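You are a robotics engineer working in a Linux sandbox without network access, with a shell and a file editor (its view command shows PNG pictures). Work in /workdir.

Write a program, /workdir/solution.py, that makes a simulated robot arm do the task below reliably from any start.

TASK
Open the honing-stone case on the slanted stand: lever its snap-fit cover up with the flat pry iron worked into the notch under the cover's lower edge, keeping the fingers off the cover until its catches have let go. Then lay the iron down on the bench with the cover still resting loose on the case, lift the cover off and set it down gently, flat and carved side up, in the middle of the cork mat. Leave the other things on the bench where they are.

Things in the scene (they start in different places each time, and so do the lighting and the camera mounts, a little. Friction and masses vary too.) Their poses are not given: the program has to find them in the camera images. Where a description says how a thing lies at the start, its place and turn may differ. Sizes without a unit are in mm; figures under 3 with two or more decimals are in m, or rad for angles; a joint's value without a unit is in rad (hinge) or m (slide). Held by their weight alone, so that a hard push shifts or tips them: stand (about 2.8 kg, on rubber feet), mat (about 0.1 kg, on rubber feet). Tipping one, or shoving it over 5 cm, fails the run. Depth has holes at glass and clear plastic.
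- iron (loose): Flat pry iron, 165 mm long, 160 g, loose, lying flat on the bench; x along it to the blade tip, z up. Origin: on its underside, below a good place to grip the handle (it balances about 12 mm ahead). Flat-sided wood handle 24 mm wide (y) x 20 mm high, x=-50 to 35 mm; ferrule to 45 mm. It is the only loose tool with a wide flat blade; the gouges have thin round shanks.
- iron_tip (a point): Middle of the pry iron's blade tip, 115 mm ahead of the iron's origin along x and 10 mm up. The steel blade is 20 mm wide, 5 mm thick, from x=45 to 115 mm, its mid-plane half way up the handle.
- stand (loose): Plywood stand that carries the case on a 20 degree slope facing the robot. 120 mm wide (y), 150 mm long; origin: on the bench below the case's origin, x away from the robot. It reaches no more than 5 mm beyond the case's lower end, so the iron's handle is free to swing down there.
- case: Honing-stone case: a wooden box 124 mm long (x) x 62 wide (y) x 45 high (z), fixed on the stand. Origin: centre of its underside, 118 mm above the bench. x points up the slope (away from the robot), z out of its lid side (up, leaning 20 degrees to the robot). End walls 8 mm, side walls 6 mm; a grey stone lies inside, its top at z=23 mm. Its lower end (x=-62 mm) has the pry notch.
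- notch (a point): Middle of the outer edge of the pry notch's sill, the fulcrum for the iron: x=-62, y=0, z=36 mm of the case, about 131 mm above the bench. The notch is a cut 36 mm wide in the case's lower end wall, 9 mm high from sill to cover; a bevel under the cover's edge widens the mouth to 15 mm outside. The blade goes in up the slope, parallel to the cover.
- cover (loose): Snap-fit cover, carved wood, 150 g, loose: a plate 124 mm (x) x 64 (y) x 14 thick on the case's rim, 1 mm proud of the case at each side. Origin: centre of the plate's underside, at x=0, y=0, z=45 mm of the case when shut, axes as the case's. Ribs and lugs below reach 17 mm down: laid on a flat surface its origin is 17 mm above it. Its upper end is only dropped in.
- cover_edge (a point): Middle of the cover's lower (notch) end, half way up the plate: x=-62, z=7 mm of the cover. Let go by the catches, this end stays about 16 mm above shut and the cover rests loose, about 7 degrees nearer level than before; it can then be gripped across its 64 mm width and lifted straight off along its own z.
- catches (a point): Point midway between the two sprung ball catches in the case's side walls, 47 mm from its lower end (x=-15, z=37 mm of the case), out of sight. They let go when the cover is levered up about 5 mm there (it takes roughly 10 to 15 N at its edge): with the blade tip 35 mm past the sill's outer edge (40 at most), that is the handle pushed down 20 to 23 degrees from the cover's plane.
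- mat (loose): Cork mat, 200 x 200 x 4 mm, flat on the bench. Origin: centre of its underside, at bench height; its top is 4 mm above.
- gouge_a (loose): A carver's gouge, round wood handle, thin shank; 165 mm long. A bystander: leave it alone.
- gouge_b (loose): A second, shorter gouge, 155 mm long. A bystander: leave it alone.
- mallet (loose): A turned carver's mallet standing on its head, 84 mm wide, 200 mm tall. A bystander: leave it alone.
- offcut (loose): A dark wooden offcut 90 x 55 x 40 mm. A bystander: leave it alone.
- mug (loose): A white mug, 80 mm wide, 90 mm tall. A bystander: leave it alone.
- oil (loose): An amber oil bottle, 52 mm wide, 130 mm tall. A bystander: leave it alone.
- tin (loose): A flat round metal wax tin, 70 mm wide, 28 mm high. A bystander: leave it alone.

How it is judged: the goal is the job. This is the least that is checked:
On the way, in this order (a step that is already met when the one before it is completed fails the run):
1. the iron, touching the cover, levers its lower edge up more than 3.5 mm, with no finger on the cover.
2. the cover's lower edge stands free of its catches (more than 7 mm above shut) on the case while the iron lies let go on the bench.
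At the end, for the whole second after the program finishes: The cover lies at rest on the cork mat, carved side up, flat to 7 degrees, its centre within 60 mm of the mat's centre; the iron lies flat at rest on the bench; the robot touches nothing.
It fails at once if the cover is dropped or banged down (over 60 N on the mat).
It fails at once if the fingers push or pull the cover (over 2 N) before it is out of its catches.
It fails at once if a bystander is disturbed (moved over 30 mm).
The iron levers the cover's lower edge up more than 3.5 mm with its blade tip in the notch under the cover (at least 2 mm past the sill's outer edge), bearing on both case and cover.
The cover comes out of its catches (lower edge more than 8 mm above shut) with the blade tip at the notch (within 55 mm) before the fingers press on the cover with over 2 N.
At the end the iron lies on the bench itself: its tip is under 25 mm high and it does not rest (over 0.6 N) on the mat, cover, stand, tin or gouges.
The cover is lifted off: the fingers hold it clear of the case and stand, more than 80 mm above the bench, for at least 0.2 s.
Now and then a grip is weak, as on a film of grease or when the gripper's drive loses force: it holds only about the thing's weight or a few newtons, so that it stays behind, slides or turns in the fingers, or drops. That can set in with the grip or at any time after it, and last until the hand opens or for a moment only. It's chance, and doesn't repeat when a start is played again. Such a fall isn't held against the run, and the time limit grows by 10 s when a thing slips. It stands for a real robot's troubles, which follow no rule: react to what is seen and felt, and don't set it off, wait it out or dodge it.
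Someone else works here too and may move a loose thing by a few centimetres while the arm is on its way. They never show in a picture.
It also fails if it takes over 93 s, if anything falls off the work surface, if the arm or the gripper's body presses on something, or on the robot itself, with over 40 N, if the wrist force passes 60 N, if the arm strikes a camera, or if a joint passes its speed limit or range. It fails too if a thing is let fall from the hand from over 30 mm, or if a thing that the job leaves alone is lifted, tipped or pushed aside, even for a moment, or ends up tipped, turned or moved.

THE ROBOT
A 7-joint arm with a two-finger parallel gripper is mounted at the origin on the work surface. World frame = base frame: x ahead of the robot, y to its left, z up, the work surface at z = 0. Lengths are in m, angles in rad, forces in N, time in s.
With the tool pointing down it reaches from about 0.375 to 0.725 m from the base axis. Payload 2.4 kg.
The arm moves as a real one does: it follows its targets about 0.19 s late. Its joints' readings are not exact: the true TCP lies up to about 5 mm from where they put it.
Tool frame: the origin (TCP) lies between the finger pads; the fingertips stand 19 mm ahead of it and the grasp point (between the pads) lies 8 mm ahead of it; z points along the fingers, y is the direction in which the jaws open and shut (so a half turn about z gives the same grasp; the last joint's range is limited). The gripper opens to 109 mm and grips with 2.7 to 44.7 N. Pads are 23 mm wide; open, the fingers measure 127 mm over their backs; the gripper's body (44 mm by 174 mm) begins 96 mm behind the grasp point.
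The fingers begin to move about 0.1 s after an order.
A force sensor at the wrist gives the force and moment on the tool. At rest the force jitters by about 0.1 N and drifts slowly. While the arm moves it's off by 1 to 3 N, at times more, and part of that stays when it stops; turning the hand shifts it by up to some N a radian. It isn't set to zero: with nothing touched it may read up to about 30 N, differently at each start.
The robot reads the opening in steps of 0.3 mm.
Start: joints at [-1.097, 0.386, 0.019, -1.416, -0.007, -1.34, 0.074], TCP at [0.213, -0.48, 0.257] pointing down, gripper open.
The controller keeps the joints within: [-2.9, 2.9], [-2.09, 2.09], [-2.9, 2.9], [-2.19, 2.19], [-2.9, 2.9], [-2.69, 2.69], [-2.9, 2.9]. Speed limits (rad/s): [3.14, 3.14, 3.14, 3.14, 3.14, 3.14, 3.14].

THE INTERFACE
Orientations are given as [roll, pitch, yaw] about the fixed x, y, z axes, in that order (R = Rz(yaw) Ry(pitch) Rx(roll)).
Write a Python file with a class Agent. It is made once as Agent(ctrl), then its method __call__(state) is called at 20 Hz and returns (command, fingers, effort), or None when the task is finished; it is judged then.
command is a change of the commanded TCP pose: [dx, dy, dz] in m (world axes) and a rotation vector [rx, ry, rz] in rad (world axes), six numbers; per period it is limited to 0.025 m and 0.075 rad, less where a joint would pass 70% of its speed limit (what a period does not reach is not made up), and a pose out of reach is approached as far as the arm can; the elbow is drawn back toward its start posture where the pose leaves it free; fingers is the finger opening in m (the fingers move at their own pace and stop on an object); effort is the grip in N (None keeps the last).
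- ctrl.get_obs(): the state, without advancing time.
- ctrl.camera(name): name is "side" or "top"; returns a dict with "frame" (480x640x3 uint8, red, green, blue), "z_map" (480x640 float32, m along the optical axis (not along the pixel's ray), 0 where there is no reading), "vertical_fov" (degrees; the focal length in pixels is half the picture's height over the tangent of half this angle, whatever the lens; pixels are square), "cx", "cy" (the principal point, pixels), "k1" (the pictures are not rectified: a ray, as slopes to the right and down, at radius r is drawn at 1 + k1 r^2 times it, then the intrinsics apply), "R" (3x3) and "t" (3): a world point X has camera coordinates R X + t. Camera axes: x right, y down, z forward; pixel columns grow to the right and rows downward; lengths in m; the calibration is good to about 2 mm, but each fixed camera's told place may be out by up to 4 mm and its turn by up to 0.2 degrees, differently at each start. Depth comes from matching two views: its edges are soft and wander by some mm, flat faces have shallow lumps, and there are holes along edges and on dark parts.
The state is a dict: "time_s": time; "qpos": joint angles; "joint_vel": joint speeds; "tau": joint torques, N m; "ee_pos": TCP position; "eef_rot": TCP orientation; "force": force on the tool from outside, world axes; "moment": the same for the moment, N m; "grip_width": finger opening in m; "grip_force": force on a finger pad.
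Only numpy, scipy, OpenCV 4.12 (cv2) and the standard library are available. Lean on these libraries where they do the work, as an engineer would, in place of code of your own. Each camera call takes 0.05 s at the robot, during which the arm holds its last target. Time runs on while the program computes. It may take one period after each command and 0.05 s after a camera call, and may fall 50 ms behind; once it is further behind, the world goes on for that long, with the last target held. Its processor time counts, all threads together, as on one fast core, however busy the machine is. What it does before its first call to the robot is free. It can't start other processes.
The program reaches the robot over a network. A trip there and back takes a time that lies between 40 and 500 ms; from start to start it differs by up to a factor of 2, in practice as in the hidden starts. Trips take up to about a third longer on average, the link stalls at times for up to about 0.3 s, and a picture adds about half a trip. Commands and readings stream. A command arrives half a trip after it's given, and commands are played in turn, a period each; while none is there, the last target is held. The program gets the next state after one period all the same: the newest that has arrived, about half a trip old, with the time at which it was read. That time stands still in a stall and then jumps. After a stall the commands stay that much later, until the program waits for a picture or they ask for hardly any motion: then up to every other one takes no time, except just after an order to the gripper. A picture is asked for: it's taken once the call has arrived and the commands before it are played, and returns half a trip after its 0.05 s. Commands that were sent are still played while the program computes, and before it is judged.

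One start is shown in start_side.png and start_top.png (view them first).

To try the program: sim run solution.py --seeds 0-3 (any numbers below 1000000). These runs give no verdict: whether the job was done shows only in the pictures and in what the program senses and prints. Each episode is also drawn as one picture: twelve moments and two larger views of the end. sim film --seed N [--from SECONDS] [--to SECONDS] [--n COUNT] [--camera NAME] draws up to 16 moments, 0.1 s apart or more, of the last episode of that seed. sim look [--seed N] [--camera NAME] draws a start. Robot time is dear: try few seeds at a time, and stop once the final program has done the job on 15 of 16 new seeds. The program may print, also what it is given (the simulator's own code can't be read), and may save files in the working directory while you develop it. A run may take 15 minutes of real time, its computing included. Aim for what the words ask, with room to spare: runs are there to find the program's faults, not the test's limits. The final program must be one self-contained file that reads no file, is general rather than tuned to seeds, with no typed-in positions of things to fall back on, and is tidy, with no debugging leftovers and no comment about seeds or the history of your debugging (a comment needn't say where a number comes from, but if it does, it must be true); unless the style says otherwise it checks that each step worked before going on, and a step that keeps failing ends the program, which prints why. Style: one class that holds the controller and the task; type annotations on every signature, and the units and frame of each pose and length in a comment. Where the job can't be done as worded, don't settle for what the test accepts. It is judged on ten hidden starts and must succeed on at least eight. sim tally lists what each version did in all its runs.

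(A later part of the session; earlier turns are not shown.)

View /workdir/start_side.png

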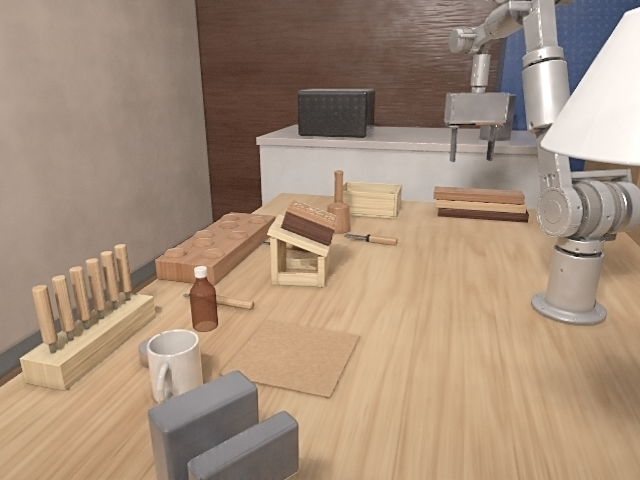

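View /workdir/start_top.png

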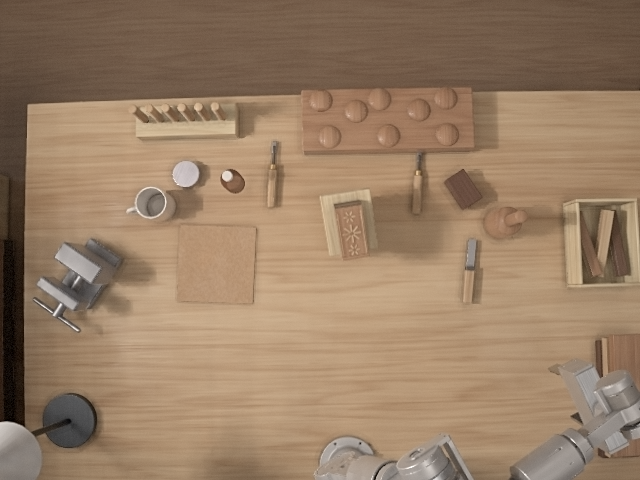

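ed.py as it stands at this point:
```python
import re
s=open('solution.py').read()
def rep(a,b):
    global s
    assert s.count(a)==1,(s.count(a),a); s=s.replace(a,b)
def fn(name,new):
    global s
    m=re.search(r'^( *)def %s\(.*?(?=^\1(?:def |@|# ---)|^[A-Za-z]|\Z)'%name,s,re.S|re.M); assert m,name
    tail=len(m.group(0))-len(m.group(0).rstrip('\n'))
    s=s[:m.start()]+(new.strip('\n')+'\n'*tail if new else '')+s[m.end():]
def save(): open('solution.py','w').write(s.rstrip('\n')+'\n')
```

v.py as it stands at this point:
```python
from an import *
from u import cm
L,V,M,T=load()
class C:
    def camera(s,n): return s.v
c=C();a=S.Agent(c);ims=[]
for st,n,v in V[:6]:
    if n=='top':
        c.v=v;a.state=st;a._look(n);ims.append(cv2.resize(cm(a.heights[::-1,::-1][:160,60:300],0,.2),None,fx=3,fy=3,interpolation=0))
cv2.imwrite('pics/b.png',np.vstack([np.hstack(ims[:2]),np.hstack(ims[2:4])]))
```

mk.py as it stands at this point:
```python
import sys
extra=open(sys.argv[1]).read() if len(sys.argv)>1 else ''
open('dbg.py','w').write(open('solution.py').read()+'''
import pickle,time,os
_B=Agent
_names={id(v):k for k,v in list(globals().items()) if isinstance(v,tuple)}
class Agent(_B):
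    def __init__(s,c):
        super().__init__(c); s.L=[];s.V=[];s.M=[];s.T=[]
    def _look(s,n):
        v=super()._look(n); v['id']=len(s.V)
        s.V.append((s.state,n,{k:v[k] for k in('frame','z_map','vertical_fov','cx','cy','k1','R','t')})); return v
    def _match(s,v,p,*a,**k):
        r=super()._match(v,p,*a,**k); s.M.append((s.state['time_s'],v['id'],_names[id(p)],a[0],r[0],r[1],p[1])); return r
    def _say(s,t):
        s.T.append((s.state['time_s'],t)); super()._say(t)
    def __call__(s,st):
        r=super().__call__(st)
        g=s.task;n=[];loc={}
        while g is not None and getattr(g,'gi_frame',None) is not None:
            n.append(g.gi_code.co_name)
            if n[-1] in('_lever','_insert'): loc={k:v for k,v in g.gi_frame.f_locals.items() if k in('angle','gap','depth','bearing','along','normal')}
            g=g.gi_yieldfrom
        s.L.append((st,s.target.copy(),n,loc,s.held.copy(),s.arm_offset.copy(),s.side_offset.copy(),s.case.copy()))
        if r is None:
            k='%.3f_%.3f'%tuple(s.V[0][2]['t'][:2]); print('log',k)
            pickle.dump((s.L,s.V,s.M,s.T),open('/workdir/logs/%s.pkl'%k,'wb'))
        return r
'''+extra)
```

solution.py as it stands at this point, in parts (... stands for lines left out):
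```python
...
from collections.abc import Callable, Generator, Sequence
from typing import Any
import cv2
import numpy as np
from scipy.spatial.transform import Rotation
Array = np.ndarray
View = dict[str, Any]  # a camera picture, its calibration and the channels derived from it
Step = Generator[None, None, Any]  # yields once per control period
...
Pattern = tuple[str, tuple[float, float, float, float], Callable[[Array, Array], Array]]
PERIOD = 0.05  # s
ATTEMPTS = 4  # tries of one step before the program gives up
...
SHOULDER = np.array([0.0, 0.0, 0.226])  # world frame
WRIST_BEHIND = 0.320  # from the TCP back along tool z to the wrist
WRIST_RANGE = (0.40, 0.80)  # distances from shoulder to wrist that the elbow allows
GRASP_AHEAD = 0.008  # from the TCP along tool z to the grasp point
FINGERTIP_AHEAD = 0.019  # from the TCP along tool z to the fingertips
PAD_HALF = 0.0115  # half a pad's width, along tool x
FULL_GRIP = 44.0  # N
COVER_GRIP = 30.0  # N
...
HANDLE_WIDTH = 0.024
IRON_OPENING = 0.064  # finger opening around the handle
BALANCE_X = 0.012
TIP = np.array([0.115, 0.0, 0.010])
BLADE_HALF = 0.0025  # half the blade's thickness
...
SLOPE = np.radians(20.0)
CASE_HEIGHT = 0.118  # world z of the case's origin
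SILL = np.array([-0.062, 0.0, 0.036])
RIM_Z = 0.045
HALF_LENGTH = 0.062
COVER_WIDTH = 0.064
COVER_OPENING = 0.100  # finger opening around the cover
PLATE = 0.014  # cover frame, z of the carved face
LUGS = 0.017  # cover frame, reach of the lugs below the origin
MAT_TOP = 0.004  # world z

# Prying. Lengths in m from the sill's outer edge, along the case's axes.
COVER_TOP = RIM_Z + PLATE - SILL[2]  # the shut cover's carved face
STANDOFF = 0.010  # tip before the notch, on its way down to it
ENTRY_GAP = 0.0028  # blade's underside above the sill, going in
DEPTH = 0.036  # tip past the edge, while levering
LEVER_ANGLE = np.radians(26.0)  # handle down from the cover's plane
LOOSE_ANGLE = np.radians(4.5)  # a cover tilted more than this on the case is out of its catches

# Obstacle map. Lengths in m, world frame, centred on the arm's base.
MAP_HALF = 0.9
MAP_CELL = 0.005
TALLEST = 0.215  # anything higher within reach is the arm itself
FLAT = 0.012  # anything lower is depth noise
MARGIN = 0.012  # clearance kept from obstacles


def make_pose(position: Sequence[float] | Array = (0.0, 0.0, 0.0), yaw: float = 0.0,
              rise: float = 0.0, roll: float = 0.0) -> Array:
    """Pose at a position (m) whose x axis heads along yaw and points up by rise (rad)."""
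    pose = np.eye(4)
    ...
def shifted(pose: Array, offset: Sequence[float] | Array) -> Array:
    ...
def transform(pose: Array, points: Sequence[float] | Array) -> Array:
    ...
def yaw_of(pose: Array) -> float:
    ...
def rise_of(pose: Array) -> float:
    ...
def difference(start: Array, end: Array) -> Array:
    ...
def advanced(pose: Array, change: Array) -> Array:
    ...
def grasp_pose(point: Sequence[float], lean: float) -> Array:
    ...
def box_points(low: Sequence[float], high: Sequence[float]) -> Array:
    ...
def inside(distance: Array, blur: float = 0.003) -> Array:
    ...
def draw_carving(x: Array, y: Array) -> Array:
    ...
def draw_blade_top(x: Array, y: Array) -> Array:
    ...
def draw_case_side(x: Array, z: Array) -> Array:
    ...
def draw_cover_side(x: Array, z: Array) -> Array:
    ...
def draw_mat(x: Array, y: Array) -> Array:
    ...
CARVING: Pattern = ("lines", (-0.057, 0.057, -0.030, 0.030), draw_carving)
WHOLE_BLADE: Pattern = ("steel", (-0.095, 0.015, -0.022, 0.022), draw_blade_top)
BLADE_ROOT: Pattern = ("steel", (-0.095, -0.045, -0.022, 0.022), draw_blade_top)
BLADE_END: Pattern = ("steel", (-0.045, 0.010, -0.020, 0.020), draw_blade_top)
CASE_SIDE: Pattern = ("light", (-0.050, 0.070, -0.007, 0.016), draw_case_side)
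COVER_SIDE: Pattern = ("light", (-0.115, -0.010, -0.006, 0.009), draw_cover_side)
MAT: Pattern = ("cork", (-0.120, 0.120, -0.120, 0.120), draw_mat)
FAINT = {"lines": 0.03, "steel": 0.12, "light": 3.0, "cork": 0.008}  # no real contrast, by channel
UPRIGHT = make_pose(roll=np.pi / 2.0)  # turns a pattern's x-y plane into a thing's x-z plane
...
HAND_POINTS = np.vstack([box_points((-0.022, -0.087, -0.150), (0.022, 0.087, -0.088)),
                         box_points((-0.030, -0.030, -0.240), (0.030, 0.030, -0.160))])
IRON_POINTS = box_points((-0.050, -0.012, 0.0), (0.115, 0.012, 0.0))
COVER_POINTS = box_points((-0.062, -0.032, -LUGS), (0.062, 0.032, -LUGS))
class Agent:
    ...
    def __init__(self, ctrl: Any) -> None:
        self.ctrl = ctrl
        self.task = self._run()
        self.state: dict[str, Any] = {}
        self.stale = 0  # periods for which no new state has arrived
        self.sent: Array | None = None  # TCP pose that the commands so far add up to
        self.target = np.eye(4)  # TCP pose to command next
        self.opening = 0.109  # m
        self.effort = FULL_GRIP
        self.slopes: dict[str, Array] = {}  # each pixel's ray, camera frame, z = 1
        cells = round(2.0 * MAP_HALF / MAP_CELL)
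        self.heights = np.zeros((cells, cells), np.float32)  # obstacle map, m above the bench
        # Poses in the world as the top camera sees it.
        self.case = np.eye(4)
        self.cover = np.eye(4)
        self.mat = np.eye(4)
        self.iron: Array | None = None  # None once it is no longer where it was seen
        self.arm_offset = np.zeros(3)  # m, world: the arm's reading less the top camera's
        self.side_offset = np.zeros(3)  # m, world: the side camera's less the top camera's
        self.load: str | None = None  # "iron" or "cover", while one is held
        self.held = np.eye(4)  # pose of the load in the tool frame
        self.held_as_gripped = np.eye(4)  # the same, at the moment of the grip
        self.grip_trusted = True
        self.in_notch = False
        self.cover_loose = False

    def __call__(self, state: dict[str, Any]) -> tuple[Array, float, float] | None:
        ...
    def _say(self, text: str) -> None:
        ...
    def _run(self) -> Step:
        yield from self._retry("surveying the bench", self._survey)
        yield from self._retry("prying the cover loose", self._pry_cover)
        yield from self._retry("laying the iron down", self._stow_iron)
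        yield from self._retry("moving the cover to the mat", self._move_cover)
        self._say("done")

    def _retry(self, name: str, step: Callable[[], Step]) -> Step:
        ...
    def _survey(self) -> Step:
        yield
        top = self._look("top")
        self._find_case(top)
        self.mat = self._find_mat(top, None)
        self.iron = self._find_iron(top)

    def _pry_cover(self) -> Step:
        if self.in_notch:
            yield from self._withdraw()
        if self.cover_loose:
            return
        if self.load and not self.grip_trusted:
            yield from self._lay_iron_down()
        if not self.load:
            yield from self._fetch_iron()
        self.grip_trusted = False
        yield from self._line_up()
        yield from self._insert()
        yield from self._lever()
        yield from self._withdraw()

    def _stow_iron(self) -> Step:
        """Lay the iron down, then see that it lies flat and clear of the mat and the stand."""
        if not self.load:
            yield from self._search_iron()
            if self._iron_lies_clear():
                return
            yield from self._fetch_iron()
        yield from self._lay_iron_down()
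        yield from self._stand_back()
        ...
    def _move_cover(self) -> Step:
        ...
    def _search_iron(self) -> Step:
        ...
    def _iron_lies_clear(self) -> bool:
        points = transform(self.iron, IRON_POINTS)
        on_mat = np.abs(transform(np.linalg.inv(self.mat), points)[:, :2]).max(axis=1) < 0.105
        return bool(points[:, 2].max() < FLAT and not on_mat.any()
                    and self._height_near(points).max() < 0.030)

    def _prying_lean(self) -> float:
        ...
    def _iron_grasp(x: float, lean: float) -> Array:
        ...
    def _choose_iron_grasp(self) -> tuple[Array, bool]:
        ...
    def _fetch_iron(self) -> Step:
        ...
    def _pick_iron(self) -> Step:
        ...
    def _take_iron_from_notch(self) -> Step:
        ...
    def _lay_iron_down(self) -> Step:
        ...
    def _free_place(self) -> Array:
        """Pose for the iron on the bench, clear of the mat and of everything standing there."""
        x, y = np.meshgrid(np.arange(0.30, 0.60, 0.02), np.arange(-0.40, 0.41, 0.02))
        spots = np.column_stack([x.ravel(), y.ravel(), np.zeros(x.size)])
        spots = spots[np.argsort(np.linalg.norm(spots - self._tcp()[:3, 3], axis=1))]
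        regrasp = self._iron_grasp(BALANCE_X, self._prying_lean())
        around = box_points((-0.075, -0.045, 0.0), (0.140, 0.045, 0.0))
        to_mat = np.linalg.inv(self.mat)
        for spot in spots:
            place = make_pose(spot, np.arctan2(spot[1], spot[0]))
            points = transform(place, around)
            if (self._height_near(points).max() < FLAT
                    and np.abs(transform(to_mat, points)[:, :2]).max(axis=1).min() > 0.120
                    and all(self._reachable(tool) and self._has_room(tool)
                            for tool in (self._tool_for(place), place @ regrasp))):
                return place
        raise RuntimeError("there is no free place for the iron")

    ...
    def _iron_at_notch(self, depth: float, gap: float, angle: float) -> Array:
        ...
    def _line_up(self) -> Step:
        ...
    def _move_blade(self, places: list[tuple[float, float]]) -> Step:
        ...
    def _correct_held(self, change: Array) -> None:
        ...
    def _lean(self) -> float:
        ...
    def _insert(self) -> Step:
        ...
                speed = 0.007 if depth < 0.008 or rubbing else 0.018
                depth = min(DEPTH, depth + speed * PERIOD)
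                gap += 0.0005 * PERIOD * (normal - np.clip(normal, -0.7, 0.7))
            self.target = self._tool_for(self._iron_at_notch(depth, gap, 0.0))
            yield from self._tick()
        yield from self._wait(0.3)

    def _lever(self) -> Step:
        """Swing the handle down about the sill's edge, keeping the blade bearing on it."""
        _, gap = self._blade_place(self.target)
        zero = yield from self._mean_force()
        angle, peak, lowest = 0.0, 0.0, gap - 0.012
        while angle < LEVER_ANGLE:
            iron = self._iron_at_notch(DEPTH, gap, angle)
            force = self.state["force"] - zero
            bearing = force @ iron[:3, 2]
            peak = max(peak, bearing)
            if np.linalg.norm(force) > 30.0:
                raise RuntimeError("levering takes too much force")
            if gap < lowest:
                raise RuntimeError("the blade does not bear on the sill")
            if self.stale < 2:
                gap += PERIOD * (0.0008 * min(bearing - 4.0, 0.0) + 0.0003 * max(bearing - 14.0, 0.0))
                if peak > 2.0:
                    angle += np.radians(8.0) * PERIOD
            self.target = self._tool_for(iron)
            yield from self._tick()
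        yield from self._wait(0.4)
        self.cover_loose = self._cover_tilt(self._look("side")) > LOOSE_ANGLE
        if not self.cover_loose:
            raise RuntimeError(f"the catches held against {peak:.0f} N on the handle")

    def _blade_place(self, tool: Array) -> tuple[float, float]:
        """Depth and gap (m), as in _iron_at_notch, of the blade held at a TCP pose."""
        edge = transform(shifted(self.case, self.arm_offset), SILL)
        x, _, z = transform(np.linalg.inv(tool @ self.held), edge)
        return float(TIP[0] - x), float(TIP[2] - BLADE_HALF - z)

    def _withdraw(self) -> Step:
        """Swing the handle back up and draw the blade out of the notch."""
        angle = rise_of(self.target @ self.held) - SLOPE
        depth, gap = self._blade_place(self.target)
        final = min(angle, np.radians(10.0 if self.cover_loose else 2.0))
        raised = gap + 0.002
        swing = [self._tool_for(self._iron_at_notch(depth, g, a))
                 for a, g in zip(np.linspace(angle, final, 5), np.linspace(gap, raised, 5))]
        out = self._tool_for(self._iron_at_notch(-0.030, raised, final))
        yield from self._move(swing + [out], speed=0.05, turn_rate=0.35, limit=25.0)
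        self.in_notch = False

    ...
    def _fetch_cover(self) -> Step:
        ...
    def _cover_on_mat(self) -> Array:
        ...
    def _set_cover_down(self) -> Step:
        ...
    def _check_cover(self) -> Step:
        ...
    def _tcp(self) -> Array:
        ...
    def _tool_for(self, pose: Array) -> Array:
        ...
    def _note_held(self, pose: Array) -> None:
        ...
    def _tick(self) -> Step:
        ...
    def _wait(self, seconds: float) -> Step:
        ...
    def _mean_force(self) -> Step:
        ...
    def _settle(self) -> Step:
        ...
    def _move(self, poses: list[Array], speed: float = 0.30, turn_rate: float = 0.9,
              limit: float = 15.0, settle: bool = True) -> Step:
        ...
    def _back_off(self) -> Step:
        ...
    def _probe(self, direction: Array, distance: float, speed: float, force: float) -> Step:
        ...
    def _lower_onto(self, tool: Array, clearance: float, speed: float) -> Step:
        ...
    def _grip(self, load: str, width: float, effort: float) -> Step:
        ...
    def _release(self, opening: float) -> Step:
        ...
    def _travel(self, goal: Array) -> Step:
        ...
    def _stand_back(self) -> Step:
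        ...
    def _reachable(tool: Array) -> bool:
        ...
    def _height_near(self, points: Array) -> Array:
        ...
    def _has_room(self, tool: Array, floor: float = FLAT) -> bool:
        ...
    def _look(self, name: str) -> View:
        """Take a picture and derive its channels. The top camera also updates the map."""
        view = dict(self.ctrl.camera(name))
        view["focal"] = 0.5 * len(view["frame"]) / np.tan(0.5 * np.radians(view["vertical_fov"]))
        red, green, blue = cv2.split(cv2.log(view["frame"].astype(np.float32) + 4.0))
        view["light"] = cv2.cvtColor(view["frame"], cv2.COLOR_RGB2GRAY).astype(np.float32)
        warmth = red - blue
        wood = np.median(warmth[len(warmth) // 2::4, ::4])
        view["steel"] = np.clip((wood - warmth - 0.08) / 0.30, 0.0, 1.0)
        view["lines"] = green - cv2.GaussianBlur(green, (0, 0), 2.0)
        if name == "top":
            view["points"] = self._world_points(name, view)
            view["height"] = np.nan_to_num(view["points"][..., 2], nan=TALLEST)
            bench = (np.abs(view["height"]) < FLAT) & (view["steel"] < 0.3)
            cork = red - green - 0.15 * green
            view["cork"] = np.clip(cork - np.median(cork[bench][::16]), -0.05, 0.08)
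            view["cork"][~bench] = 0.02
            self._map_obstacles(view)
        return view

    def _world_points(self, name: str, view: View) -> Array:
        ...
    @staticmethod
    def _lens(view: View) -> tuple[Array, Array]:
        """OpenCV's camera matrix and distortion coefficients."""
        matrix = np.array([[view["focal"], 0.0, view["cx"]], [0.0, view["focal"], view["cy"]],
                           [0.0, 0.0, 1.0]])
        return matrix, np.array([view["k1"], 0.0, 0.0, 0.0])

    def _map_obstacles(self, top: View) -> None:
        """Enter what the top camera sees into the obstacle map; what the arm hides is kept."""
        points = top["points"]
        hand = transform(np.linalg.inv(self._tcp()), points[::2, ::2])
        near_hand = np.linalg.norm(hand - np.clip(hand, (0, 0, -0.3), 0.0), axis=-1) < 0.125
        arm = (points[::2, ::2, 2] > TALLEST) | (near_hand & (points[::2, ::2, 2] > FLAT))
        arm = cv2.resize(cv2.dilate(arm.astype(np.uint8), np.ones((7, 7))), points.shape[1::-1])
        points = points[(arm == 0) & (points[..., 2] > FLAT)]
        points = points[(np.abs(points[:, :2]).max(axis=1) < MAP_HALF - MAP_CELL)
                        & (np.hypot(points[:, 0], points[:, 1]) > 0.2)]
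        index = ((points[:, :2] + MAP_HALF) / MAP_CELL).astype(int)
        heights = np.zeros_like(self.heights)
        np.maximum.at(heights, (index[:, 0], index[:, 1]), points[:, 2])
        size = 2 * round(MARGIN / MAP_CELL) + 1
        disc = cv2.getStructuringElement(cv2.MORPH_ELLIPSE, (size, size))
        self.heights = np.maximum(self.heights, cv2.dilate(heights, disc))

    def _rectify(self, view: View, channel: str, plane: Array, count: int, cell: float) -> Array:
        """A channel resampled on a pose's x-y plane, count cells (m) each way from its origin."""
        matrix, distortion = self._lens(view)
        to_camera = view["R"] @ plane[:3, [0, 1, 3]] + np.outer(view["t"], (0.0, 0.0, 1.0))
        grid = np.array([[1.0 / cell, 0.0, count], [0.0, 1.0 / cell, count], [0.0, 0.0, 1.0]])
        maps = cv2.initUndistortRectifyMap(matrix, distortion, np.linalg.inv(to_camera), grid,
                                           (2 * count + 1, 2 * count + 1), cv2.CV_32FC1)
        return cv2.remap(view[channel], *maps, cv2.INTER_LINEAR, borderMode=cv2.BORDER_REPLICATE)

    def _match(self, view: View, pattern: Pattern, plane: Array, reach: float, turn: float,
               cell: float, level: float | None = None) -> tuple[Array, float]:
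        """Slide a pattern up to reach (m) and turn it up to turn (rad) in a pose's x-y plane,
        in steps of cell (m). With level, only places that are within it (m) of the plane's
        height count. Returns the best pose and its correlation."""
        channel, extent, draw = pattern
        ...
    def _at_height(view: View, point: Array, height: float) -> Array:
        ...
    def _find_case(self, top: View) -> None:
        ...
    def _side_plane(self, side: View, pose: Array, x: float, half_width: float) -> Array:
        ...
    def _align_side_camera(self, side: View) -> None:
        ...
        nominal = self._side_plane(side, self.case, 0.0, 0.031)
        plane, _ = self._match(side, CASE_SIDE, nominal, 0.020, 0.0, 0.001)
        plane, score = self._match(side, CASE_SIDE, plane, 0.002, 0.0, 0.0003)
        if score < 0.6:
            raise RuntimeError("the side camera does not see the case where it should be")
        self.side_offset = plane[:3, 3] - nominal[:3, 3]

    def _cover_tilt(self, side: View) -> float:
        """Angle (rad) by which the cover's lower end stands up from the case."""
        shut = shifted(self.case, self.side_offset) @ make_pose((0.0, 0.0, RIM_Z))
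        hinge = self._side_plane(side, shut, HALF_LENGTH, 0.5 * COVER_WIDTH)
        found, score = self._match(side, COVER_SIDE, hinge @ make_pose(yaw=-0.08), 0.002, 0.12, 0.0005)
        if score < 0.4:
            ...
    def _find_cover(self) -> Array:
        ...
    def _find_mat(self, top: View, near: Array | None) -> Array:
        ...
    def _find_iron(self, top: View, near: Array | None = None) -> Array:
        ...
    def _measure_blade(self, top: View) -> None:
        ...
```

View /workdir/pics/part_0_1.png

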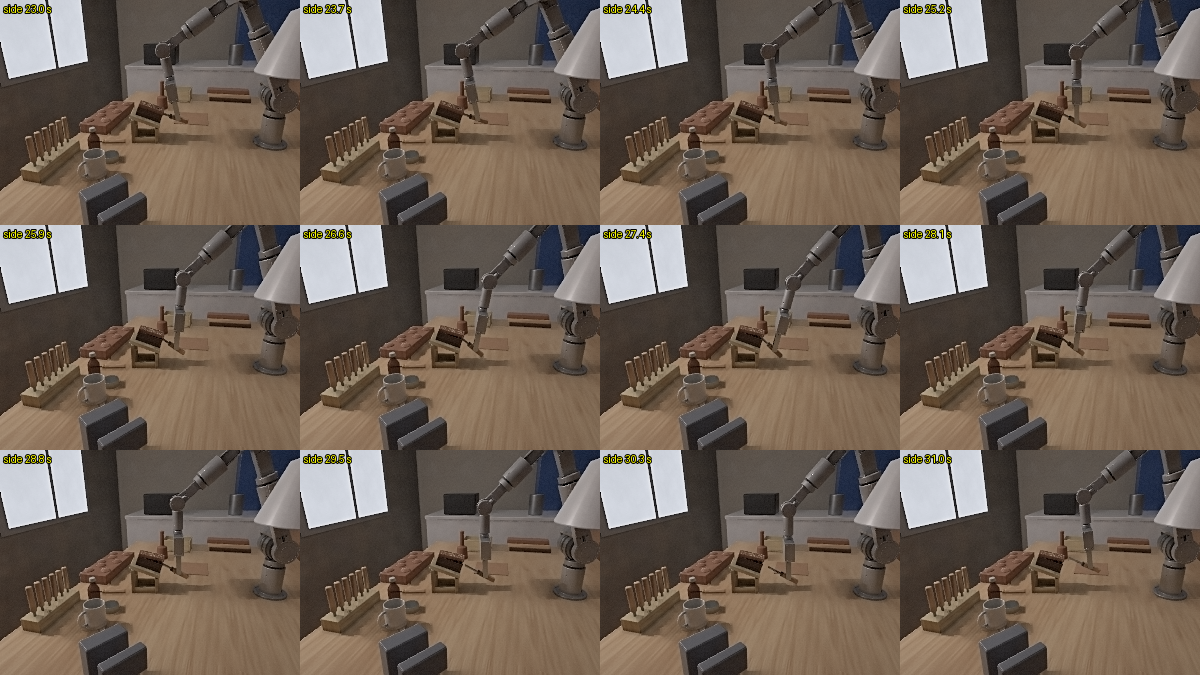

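```bash
cd /workdir; cat > e2.py <<'E'
from ed import *
fn('_map_obstacles','''
    def _map_obstacles(self, top: View) -> None:
        """Enter what the top camera sees into the obstacle map; what the arm hides is kept."""
        points = top["points"][::2, ::2]
        hand = transform(np.linalg.inv(self._tcp()), points)
        near_hand = np.linalg.norm(hand - np.clip(hand, (0, 0, -0.3), 0.0), axis=-1) < 0.115
        arm = (points[..., 2] > TALLEST) | (near_hand & (points[..., 2] > 0.03))
        arm = cv2.dilate(arm.astype(np.uint8), np.ones((13, 13)))
        top["arm"] = cv2.resize(arm, top["height"].shape[::-1])

        count = len(self.heights) // 2
        holes = (top["z_map"] == 0.0) & (top["arm"] == 0)
        top["glass"] = cv2.morphologyEx(holes.astype(np.uint8), cv2.MORPH_OPEN, np.ones((9, 9)))
        middle = make_pose((0.0, 0.0, 0.5 * GLASS_HEIGHT))
        heights = np.float32(GLASS_HEIGHT) * self._rectify(top, "glass", middle, count, MAP_CELL)
        points = top["points"][(top["arm"] == 0) & (top["points"][..., 2] > FLAT)]
        points = points[(np.abs(points[:, :2]).max(axis=1) < MAP_HALF)
                        & (np.hypot(points[:, 0], points[:, 1]) > 0.2)]
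        np.maximum.at(heights, self._cells(points), points[:, 2])

        size = 2 * round(MARGIN / MAP_CELL) + 1
        disc = cv2.getStructuringElement(cv2.MORPH_ELLIPSE, (size, size))
        hidden = sum(self._rectify(top, "arm", make_pose((0.0, 0.0, z)), count, MAP_CELL)
                     for z in (0.0, 0.1, 0.2))
        self.heights = np.maximum(cv2.dilate(heights, disc),
                                  self.heights * (cv2.dilate(hidden, disc) > 0))
''')
fn('_height_near','''
    def _cells(self, points: Array) -> tuple[Array, Array]:
        """Rows and columns of the obstacle map under world points (m)."""
        index = np.clip((points[:, :2] + MAP_HALF) / MAP_CELL + 0.5, 0, len(self.heights) - 1)
        return index[:, 1].astype(int), index[:, 0].astype(int)

    def _height_near(self, points: Array) -> Array:
        """Height (m) of the tallest obstacle within the margin of each world point (m)."""
        return self.heights[self._cells(points)]
''')
rep('cells = round(2.0 * MAP_HALF / MAP_CELL)','cells = 2 * round(MAP_HALF / MAP_CELL) + 1')
rep('MARGIN = 0.012','GLASS_HEIGHT = 0.11  # taken for a thing that leaves a hole in the depth\nMARGIN = 0.012')
fn('_lever','''
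    def _lever(self) -> Step:
        """Swing the handle down about the sill's edge, keeping the blade bearing on it,
        until the side camera sees the cover stand up."""
        _, gap = self._blade_place(self.target)
        zero = yield from self._mean_force()
        angle, peak, lowest = 0.0, 0.0, gap - 0.014
        for stop in (LEVER_ANGLE, LEVER_ANGLE + np.radians(4.0)):
            while angle < stop:
                iron = self._iron_at_notch(DEPTH, gap, angle)
                force = self.state["force"] - zero
                bearing = force @ iron[:3, 2]
                peak = max(peak, bearing)
                if np.linalg.norm(force) > 30.0:
                    raise RuntimeError("levering takes too much force")
                if gap < lowest:
                    raise RuntimeError("the blade does not bear on the sill")
                if self.stale < 2:
                    gap += 0.0006 * PERIOD * (bearing - np.clip(bearing, *BEARING))
                    angle += np.radians(9.0) * PERIOD if peak > 2.0 else 0.0
                self.target = self._tool_for(iron)
                yield from self._tick()
            yield from self._wait(0.4)
            if self._cover_lift(self._look("side")) > LOOSE_LIFT:
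                return
''')
fn('_cover_tilt','''
    def _cover_lift(self, side: View) -> float:
        """Height (m) of the cover's lower end above shut."""
        shut = shifted(self.case, self.side_offset) @ make_pose((0.0, 0.0, RIM_Z))
        hinge = self._side_plane(side, shut, HALF_LENGTH, 0.5 * COVER_WIDTH)
        halfway = hinge @ make_pose(yaw=-0.08)
        found, score = self._match(side, COVER_SIDE, halfway, 0.003, 0.12, 0.0005)
        if score < 0.4:
            raise RuntimeError("the side camera does not see the cover on the case")
        return float(transform(np.linalg.inv(hinge) @ found, (-2.0 * HALF_LENGTH, 0.0, 0.0))[1])
''')
rep('''LEVER_ANGLE = np.radians(26.0)  # handle down from the cover's plane
LOOSE_ANGLE = np.radians(4.5)  # a cover tilted more than this on the case is out of its catches
''','''LEVER_ANGLE = np.radians(27.0)  # handle down from the cover's plane
BEARING = (6.0, 15.0)  # N, least and most force of the hand on the handle while levering
LOOSE_LIFT = 0.010  # a cover whose lower end stands higher above shut is out of its catches
''')
fn('_pry_cover','''
    def _pry_cover(self) -> Step:
        if self.in_notch:
            yield from self._withdraw()
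        if self.levered and self._cover_lift(self._look("side")) > LOOSE_LIFT:
            return
        if self.load and not self.grip_trusted:
            yield from self._lay_iron_down()
        if not self.load:
            yield from self._fetch_iron()
        self.grip_trusted = False
        yield from self._line_up()
        yield from self._insert()
        self.levered = True
        yield from self._lever()
        yield from self._withdraw()
        if self._cover_lift(self._look("side")) < LOOSE_LIFT:
            raise RuntimeError("the catches still hold the cover")
''')
rep('self.cover_loose = False','self.levered = False')
rep('np.radians(10.0 if self.cover_loose else 2.0)','np.radians(4.0)')
rep("        self.cover = np.eye(4)\n","")
save()
E
python3 e2.py; python3 v.py; python3 mk.py; sim run dbg.py --seeds 1; python3 an.py - pmfv | cut -c1-130 | awk '$1>22 && !/CARV.*XX/'
```

View /workdir/pics/a.png

View /workdir/pics/b.png

```text
seed 1: ran (55.72 s, 0.28 s of it while the program computed)
  peaks (forces smoothed over 0.04 s; joint_speed as a share of its limit): {'wrist_N': 8.77, 'joint_speed': 0.4}
  printed:
      0.0 s  surveying the bench
      0.0 s  prying the cover loose
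     30.4 s  laying the iron down
     37.7 s  moving the cover to the mat
     54.0 s  the cover lies 2 mm from the middle of the mat
     54.0 s  done
    log 0.030_0.589
seed 1 drawn, picture: /workdir/pics/film_10_1.png
1 run
22.15 _pry_cover/_lever [435.1  56.2 129.7] [ 0.1  1.  -1.8] w23.7 g44 held [ 3.9  0.  27.5] 33.6 ao [ 1.3 -6.3  2.6] so [-0.6 -0.
26.45 _pry_cover/_lever/_wait [445.6  58.3  97. ] [-2.1  0.4 -0.5] w23.7 g44 held [ 3.9  0.  27.5] 33.6 ao [ 1.3 -6.3  2.6] so [-0
26.95 _pry_cover/_withdraw/_move [447.6  58.7  95. ] [-2.2  0.5 -0.3] w23.7 g44 held [ 3.9  0.  27.5] 33.6 ao [ 1.3 -6.3  2.6] so 
29.85 _pry_cover/_withdraw/_move/_settle [384.1  46.   97.7] [ 1.1  0.9 -1.8] w23.7 g44 held [ 3.9  0.  27.5] 33.6 ao [ 1.3 -6.3  
30.35 _stow_iron/_lay_iron_down/_travel/_move [377.9  44.8  94.9] [ 0.5  1.1 -1.7] w23.7 g44 held [ 3.9  0.  27.5] 33.6 ao [ 1.3 -
31.51 _stow_iron/_lay_iron_down/_travel/_move/_settle [353.8  43.1  72. ] [-0.1  1.4 -1.9] w23.7 g44 held [ 3.9  0.  27.5] 33.6 ao
32.06 _stow_iron/_lay_iron_down/_lower_onto/_move [353.4  42.7  58.2] [ 0.4  1.  -2.1] w23.7 g44 held [ 3.9  0.  27.5] 33.6 ao [ 1
32.96 _stow_iron/_lay_iron_down/_lower_onto/_move/_settle [351.8  41.5  37.8] [ 0.4  1.1 -1.7] w23.7 g44 held [ 3.9  0.  27.5] 33.
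33.46 _stow_iron/_lay_iron_down/_lower_onto [351.5  41.3  32.5] [ 0.3  0.8 -2. ] w23.7 g44 held [ 3.9  0.  27.5] 33.6 ao [ 1.3 -6.
34.70 _stow_iron/_lay_iron_down/_lower_onto/_back_off [351.4  41.2  25.8] [1.1 1.1 2. ] w23.7 g44 held [ 3.9  0.  27.5] 33.6 ao [ 
34.76 _stow_iron/_lay_iron_down/_lower_onto/_wait [351.4  41.3  25.7] [1.2 0.9 4.4] w23.7 g44 held [ 3.9  0.  27.5] 33.6 ao [ 1.3 
35.06 _stow_iron/_lay_iron_down/_release [351.3  41.2  25.7] [3.1 1.1 5.8] w23.7 g44 held [ 3.9  0.  27.5] 33.6 ao [ 1.3 -6.3  2.6
35.50 _stow_iron/_lay_iron_down/_move [350.5  41.3  25.6] [ 0.5  0.4 -0.2] w57.9 g0 held [ 3.9  0.  27.5] 33.6 ao [ 1.3 -6.3  2.6]
36.11 _stow_iron/_stand_back/_move [350.6  40.3  70.3] [ 0.  -0.3 -0.2] w64.0 g0 held [ 3.9  0.  27.5] 33.6 ao [ 1.3 -6.3  2.6] so
37.21 _stow_iron/_stand_back/_move/_settle [305.4  37.6 247.5] [0.5 0.4 0.4] w64.0 g0 held [ 3.9  0.  27.5] 33.6 ao [ 1.3 -6.3  2.
37.71 _move_cover/_fetch_cover/_travel/_move [297.6  34.8 259.7] [ 0.2  1.  -0.4] w64.0 g0 held [ 3.9  0.  27.5] 33.6 ao [ 1.3 -6.
39.28 _move_cover/_fetch_cover/_travel/_move/_settle [505.5  69.9 257.4] [-1.1  0.6  0.2] w100.0 g0 held [ 3.9  0.  27.5] 33.6 ao 
40.08 _move_cover/_fetch_cover/_move [541.7  76.2 231.1] [-0.2  0.5  0.1] w100.0 g0 held [ 3.9  0.  27.5] 33.6 ao [ 1.3 -6.3  2.6]
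41.46 _move_cover/_fetch_cover/_move/_settle [549.5  78.2 194.6] [-0.1  0.5  1.8] w100.0 g0 held [ 3.9  0.  27.5] 33.6 ao [ 1.3 -6
41.96 _move_cover/_fetch_cover/_grip/_wait [551.2  78.5 187.1] [0.2 0.7 0.5] w100.0 g0 held [ 3.9  0.  27.5] 33.6 ao [ 1.3 -6.3  2
42.87 _move_cover/_fetch_cover/_move [551.2  78.2 186.9] [ 0.1  0.3 -0.1] w63.8 g30 held [ 0.5  0.  16.9] 0.1 ao [ 1.3 -6.3  2.6] 
44.22 _move_cover/_set_cover_down/_travel/_move [541.4  76.4 232.3] [ 0.2  0.2 -1.4] w63.8 g30 held [ 0.5  0.  16.9] 0.1 ao [ 1.3 
46.72 _move_cover/_set_cover_down/_travel/_move/_settle [ 388.3 -248.   106. ] [ 0.9  0.2 -3.5] w63.8 g30 held [ 0.5  0.  16.9] 0.
47.72 _move_cover/_set_cover_down/_lower_onto/_move [ 388.7 -245.    74.2] [ 0.6  0.3 -1.3] w63.8 g30 held [ 0.5  0.  16.9] 0.1 ao
48.94 _move_cover/_set_cover_down/_lower_onto/_move/_settle [ 388.7 -245.    51.6] [ 0.2 -0.1 -1.3] w63.8 g30 held [ 0.5  0.  16.9
49.44 _move_cover/_set_cover_down/_lower_onto [ 388.6 -245.    47.1] [ 0.5  0.3 -1.6] w63.8 g30 held [ 0.5  0.  16.9] 0.1 ao [ 1.3
50.74 _move_cover/_set_cover_down/_lower_onto/_back_off [ 388.7 -245.    41.3] [ 0.8 -0.2  2.7] w63.8 g30 held [ 0.5  0.  16.9] 0.
50.79 _move_cover/_set_cover_down/_lower_onto/_wait [ 388.8 -245.    41.2] [0.9 0.  4.1] w63.8 g30 held [ 0.5  0.  16.9] 0.1 ao [ 
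51.13 _move_cover/_set_cover_down/_release [ 388.8 -245.    41. ] [1.3 0.2 8.9] w63.8 g30 held [ 0.5  0.  16.9] 0.1 ao [ 1.3 -6.3 
51.49 _move_cover/_set_cover_down/_move [ 388.3 -244.5   40.6] [0.3 0.5 0. ] w84.4 g0 held [ 0.5  0.  16.9] 0.1 ao [ 1.3 -6.3  2.6
52.03 _move_cover/_check_cover/_stand_back/_move [ 387.4 -245.6   72.8] [-0.5  0.4  1.1] w90.0 g0 held [ 0.5  0.  16.9] 0.1 ao [ 1
53.14 _move_cover/_check_cover/_stand_back/_move/_settle [ 299.  -189.   225.4] [0.2 2.  0.4] w90.0 g0 held [ 0.5  0.  16.9] 0.1 a
53.99  [ 253.3 -160.4  259.7] [ 0.5  0.4 -0. ] w90.0 g0 held [ 0.5  0.  16.9] 0.1 ao [ 1.3 -6.3  2.6] so [-1.4 -0.3  0.9]
26.9 4 COVER_SIDE 0.88 [3.  1.9] -1.0
30.4 5 COVER_SIDE 0.93 [-1.  2.] -1.0
37.7 6 WHOLE_BLADE 0.95 [-0.7 60.1] 4.5
37.7 6 WHOLE_BLADE 0.96 [-1.1  0.9] 3.4
37.7 7 CARVING 0.81 [ 0. -0.] -0.0
37.7 7 CARVING 0.82 [0.6 0. ] -0.0
37.7 8 CASE_SIDE 0.98 [-1.  1.] -0.0
37.7 8 CASE_SIDE 0.98 [0.3 0.3] -0.0
40.1 9 CASE_SIDE 0.98 [-1.  1.] -0.0
40.1 9 CASE_SIDE 0.98 [0.  0.3] -0.0
47.7 10 MAT 0.59 [4.2 3.8] -2.5
54.0 11 CARVING 0.14 [48.  8.] 0.0
54.0 11 CARVING 0.14 [0.6 0.6] 0.0
54.0 11 CARVING 0.77 [-1.7  1.1] -32.4
54.0 11 CARVING 0.81 [ 0.  -0.6] -0.0
54.0 12 MAT 0.77 [0. 0.] -0.0
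22.15 {'gap': 2.6, 'angle': 0.0, 'bearing': 0.2} [-0.05, -0.15, -0.13] q4 -1.68 q6 -1.21 w23.7
22.30 {'gap': 2.1, 'angle': 0.0, 'bearing': 0.1} [-0.05, -0.16, -0.13] q4 -1.68 q6 -1.21 w23.7
22.45 {'gap': 1.5, 'angle': 0.0, 'bearing': -0.1} [-0.06, -0.15, -0.12] q4 -1.68 q6 -1.21 w23.7
22.59 {'gap': 1.0, 'angle': 0.0, 'bearing': 0.5} [-0.05, -0.15, -0.12] q4 -1.68 q6 -1.21 w23.7
22.75 {'gap': 0.5, 'angle': 0.0, 'bearing': 0.1} [-0.04, -0.16, -0.13] q4 -1.68 q6 -1.21 w23.7
22.90 {'gap': -0.0, 'angle': 0.0, 'bearing': 0.2} [-0.05, -0.17, -0.12] q4 -1.68 q6 -1.21 w23.7
23.05 {'gap': -0.5, 'angle': 0.0, 'bearing': 0.1} [-0.05, -0.17, -0.13] q4 -1.68 q6 -1.21 w23.7
23.20 {'gap': -1.0, 'angle': 0.0, 'bearing': 0.2} [-0.05, -0.16, -0.13] q4 -1.68 q6 -1.21 w23.7
23.35 {'gap': -1.5, 'angle': 0.0, 'bearing': 1.2} [-0.05, -0.14, -0.13] q4 -1.68 q6 -1.21 w23.7
23.50 {'gap': -1.9, 'angle': 0.9, 'bearing': 2.7} [-0.07, -0.04, -0.13] q4 -1.68 q6 -1.20 w23.7
23.65 {'gap': -2.1, 'angle': 2.2, 'bearing': 4.6} [-0.07, 0.08, -0.12] q4 -1.68 q6 -1.20 w23.7
23.80 {'gap': -2.1, 'angle': 3.6, 'bearing': 9.0} [-0.03, -0.07, -0.14] q4 -1.69 q6 -1.19 w23.7
23.95 {'gap': -2.1, 'angle': 4.9, 'bearing': 9.1} [-0.01, -0.04, -0.13] q4 -1.71 q6 -1.16 w23.7
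24.10 {'gap': -2.1, 'angle': 6.3, 'bearing': 9.6} [-0.03, -0.05, -0.15] q4 -1.73 q6 -1.13 w23.7
24.25 {'gap': -2.1, 'angle': 7.6, 'bearing': 9.6} [-0.02, -0.05, -0.13] q4 -1.75 q6 -1.10 w23.7
24.40 {'gap': -2.1, 'angle': 9.0, 'bearing': 8.3} [-0.02, -0.04, -0.13] q4 -1.77 q6 -1.06 w23.7
24.55 {'gap': -2.1, 'angle': 10.4, 'bearing': 8.3} [-0.02, -0.04, -0.14] q4 -1.79 q6 -1.03 w23.7
24.70 {'gap': -2.1, 'angle': 11.7, 'bearing': 8.6} [-0.03, -0.01, -0.14] q4 -1.81 q6 -0.99 w23.7
24.85 {'gap': -2.1, 'angle': 13.1, 'bearing': 9.1} [-0.03, 0.06, -0.14] q4 -1.83 q6 -0.96 w23.7
24.99 {'gap': -2.1, 'angle': 14.4, 'bearing': 8.5} [-0.04, 0.14, -0.14] q4 -1.85 q6 -0.93 w23.7
25.15 {'gap': -2.1, 'angle': 15.8, 'bearing': 9.6} [-0.05, 0.24, -0.14] q4 -1.88 q6 -0.89 w23.7
25.30 {'gap': -2.1, 'angle': 17.1, 'bearing': 9.1} [-0.06, 0.24, -0.13] q4 -1.90 q6 -0.86 w23.7
25.45 {'gap': -2.1, 'angle': 18.5, 'bearing': 8.7} [-0.05, 0.16, -0.14] q4 -1.92 q6 -0.82 w23.7
25.60 {'gap': -2.1, 'angle': 19.8, 'bearing': 8.0} [-0.05, 0.09, -0.14] q4 -1.94 q6 -0.78 w23.7
25.75 {'gap': -2.1, 'angle': 21.2, 'bearing': 6.9} [-0.05, 0.19, -0.15] q4 -1.96 q6 -0.75 w23.7
25.90 {'gap': -2.1, 'angle': 22.5, 'bearing': 6.5} [-0.04, 0.15, -0.14] q4 -1.98 q6 -0.71 w23.7
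26.03 {'gap': -2.1, 'angle': 23.9, 'bearing': 5.9} [-0.07, 0.24, -0.14] q4 -2.00 q6 -0.68 w23.7
26.20 {'gap': -2.2, 'angle': 25.2, 'bearing': 3.5} [-0.09, 0.3, -0.14] q4 -2.02 q6 -0.63 w23.7
26.35 {'gap': -2.5, 'angle': 26.6, 'bearing': 2.4} [-0.12, 0.41, -0.16] q4 -2.04 q6 -0.60 w23.7
26.49 {'gap': -2.6, 'angle': 27.0, 'bearing': 2.5} [-0.1, 0.46, -0.15] q4 -2.06 q6 -0.56 w23.7
26.65 {'gap': -2.6, 'angle': 27.0, 'bearing': 2.5} [-0.12, 0.48, -0.16] q4 -2.08 q6 -0.52 w23.7
26.80 {'gap': -2.6, 'angle': 27.0, 'bearing': 2.5} [-0.12, 0.55, -0.15] q4 -2.09 q6 -0.51 w23.7
```

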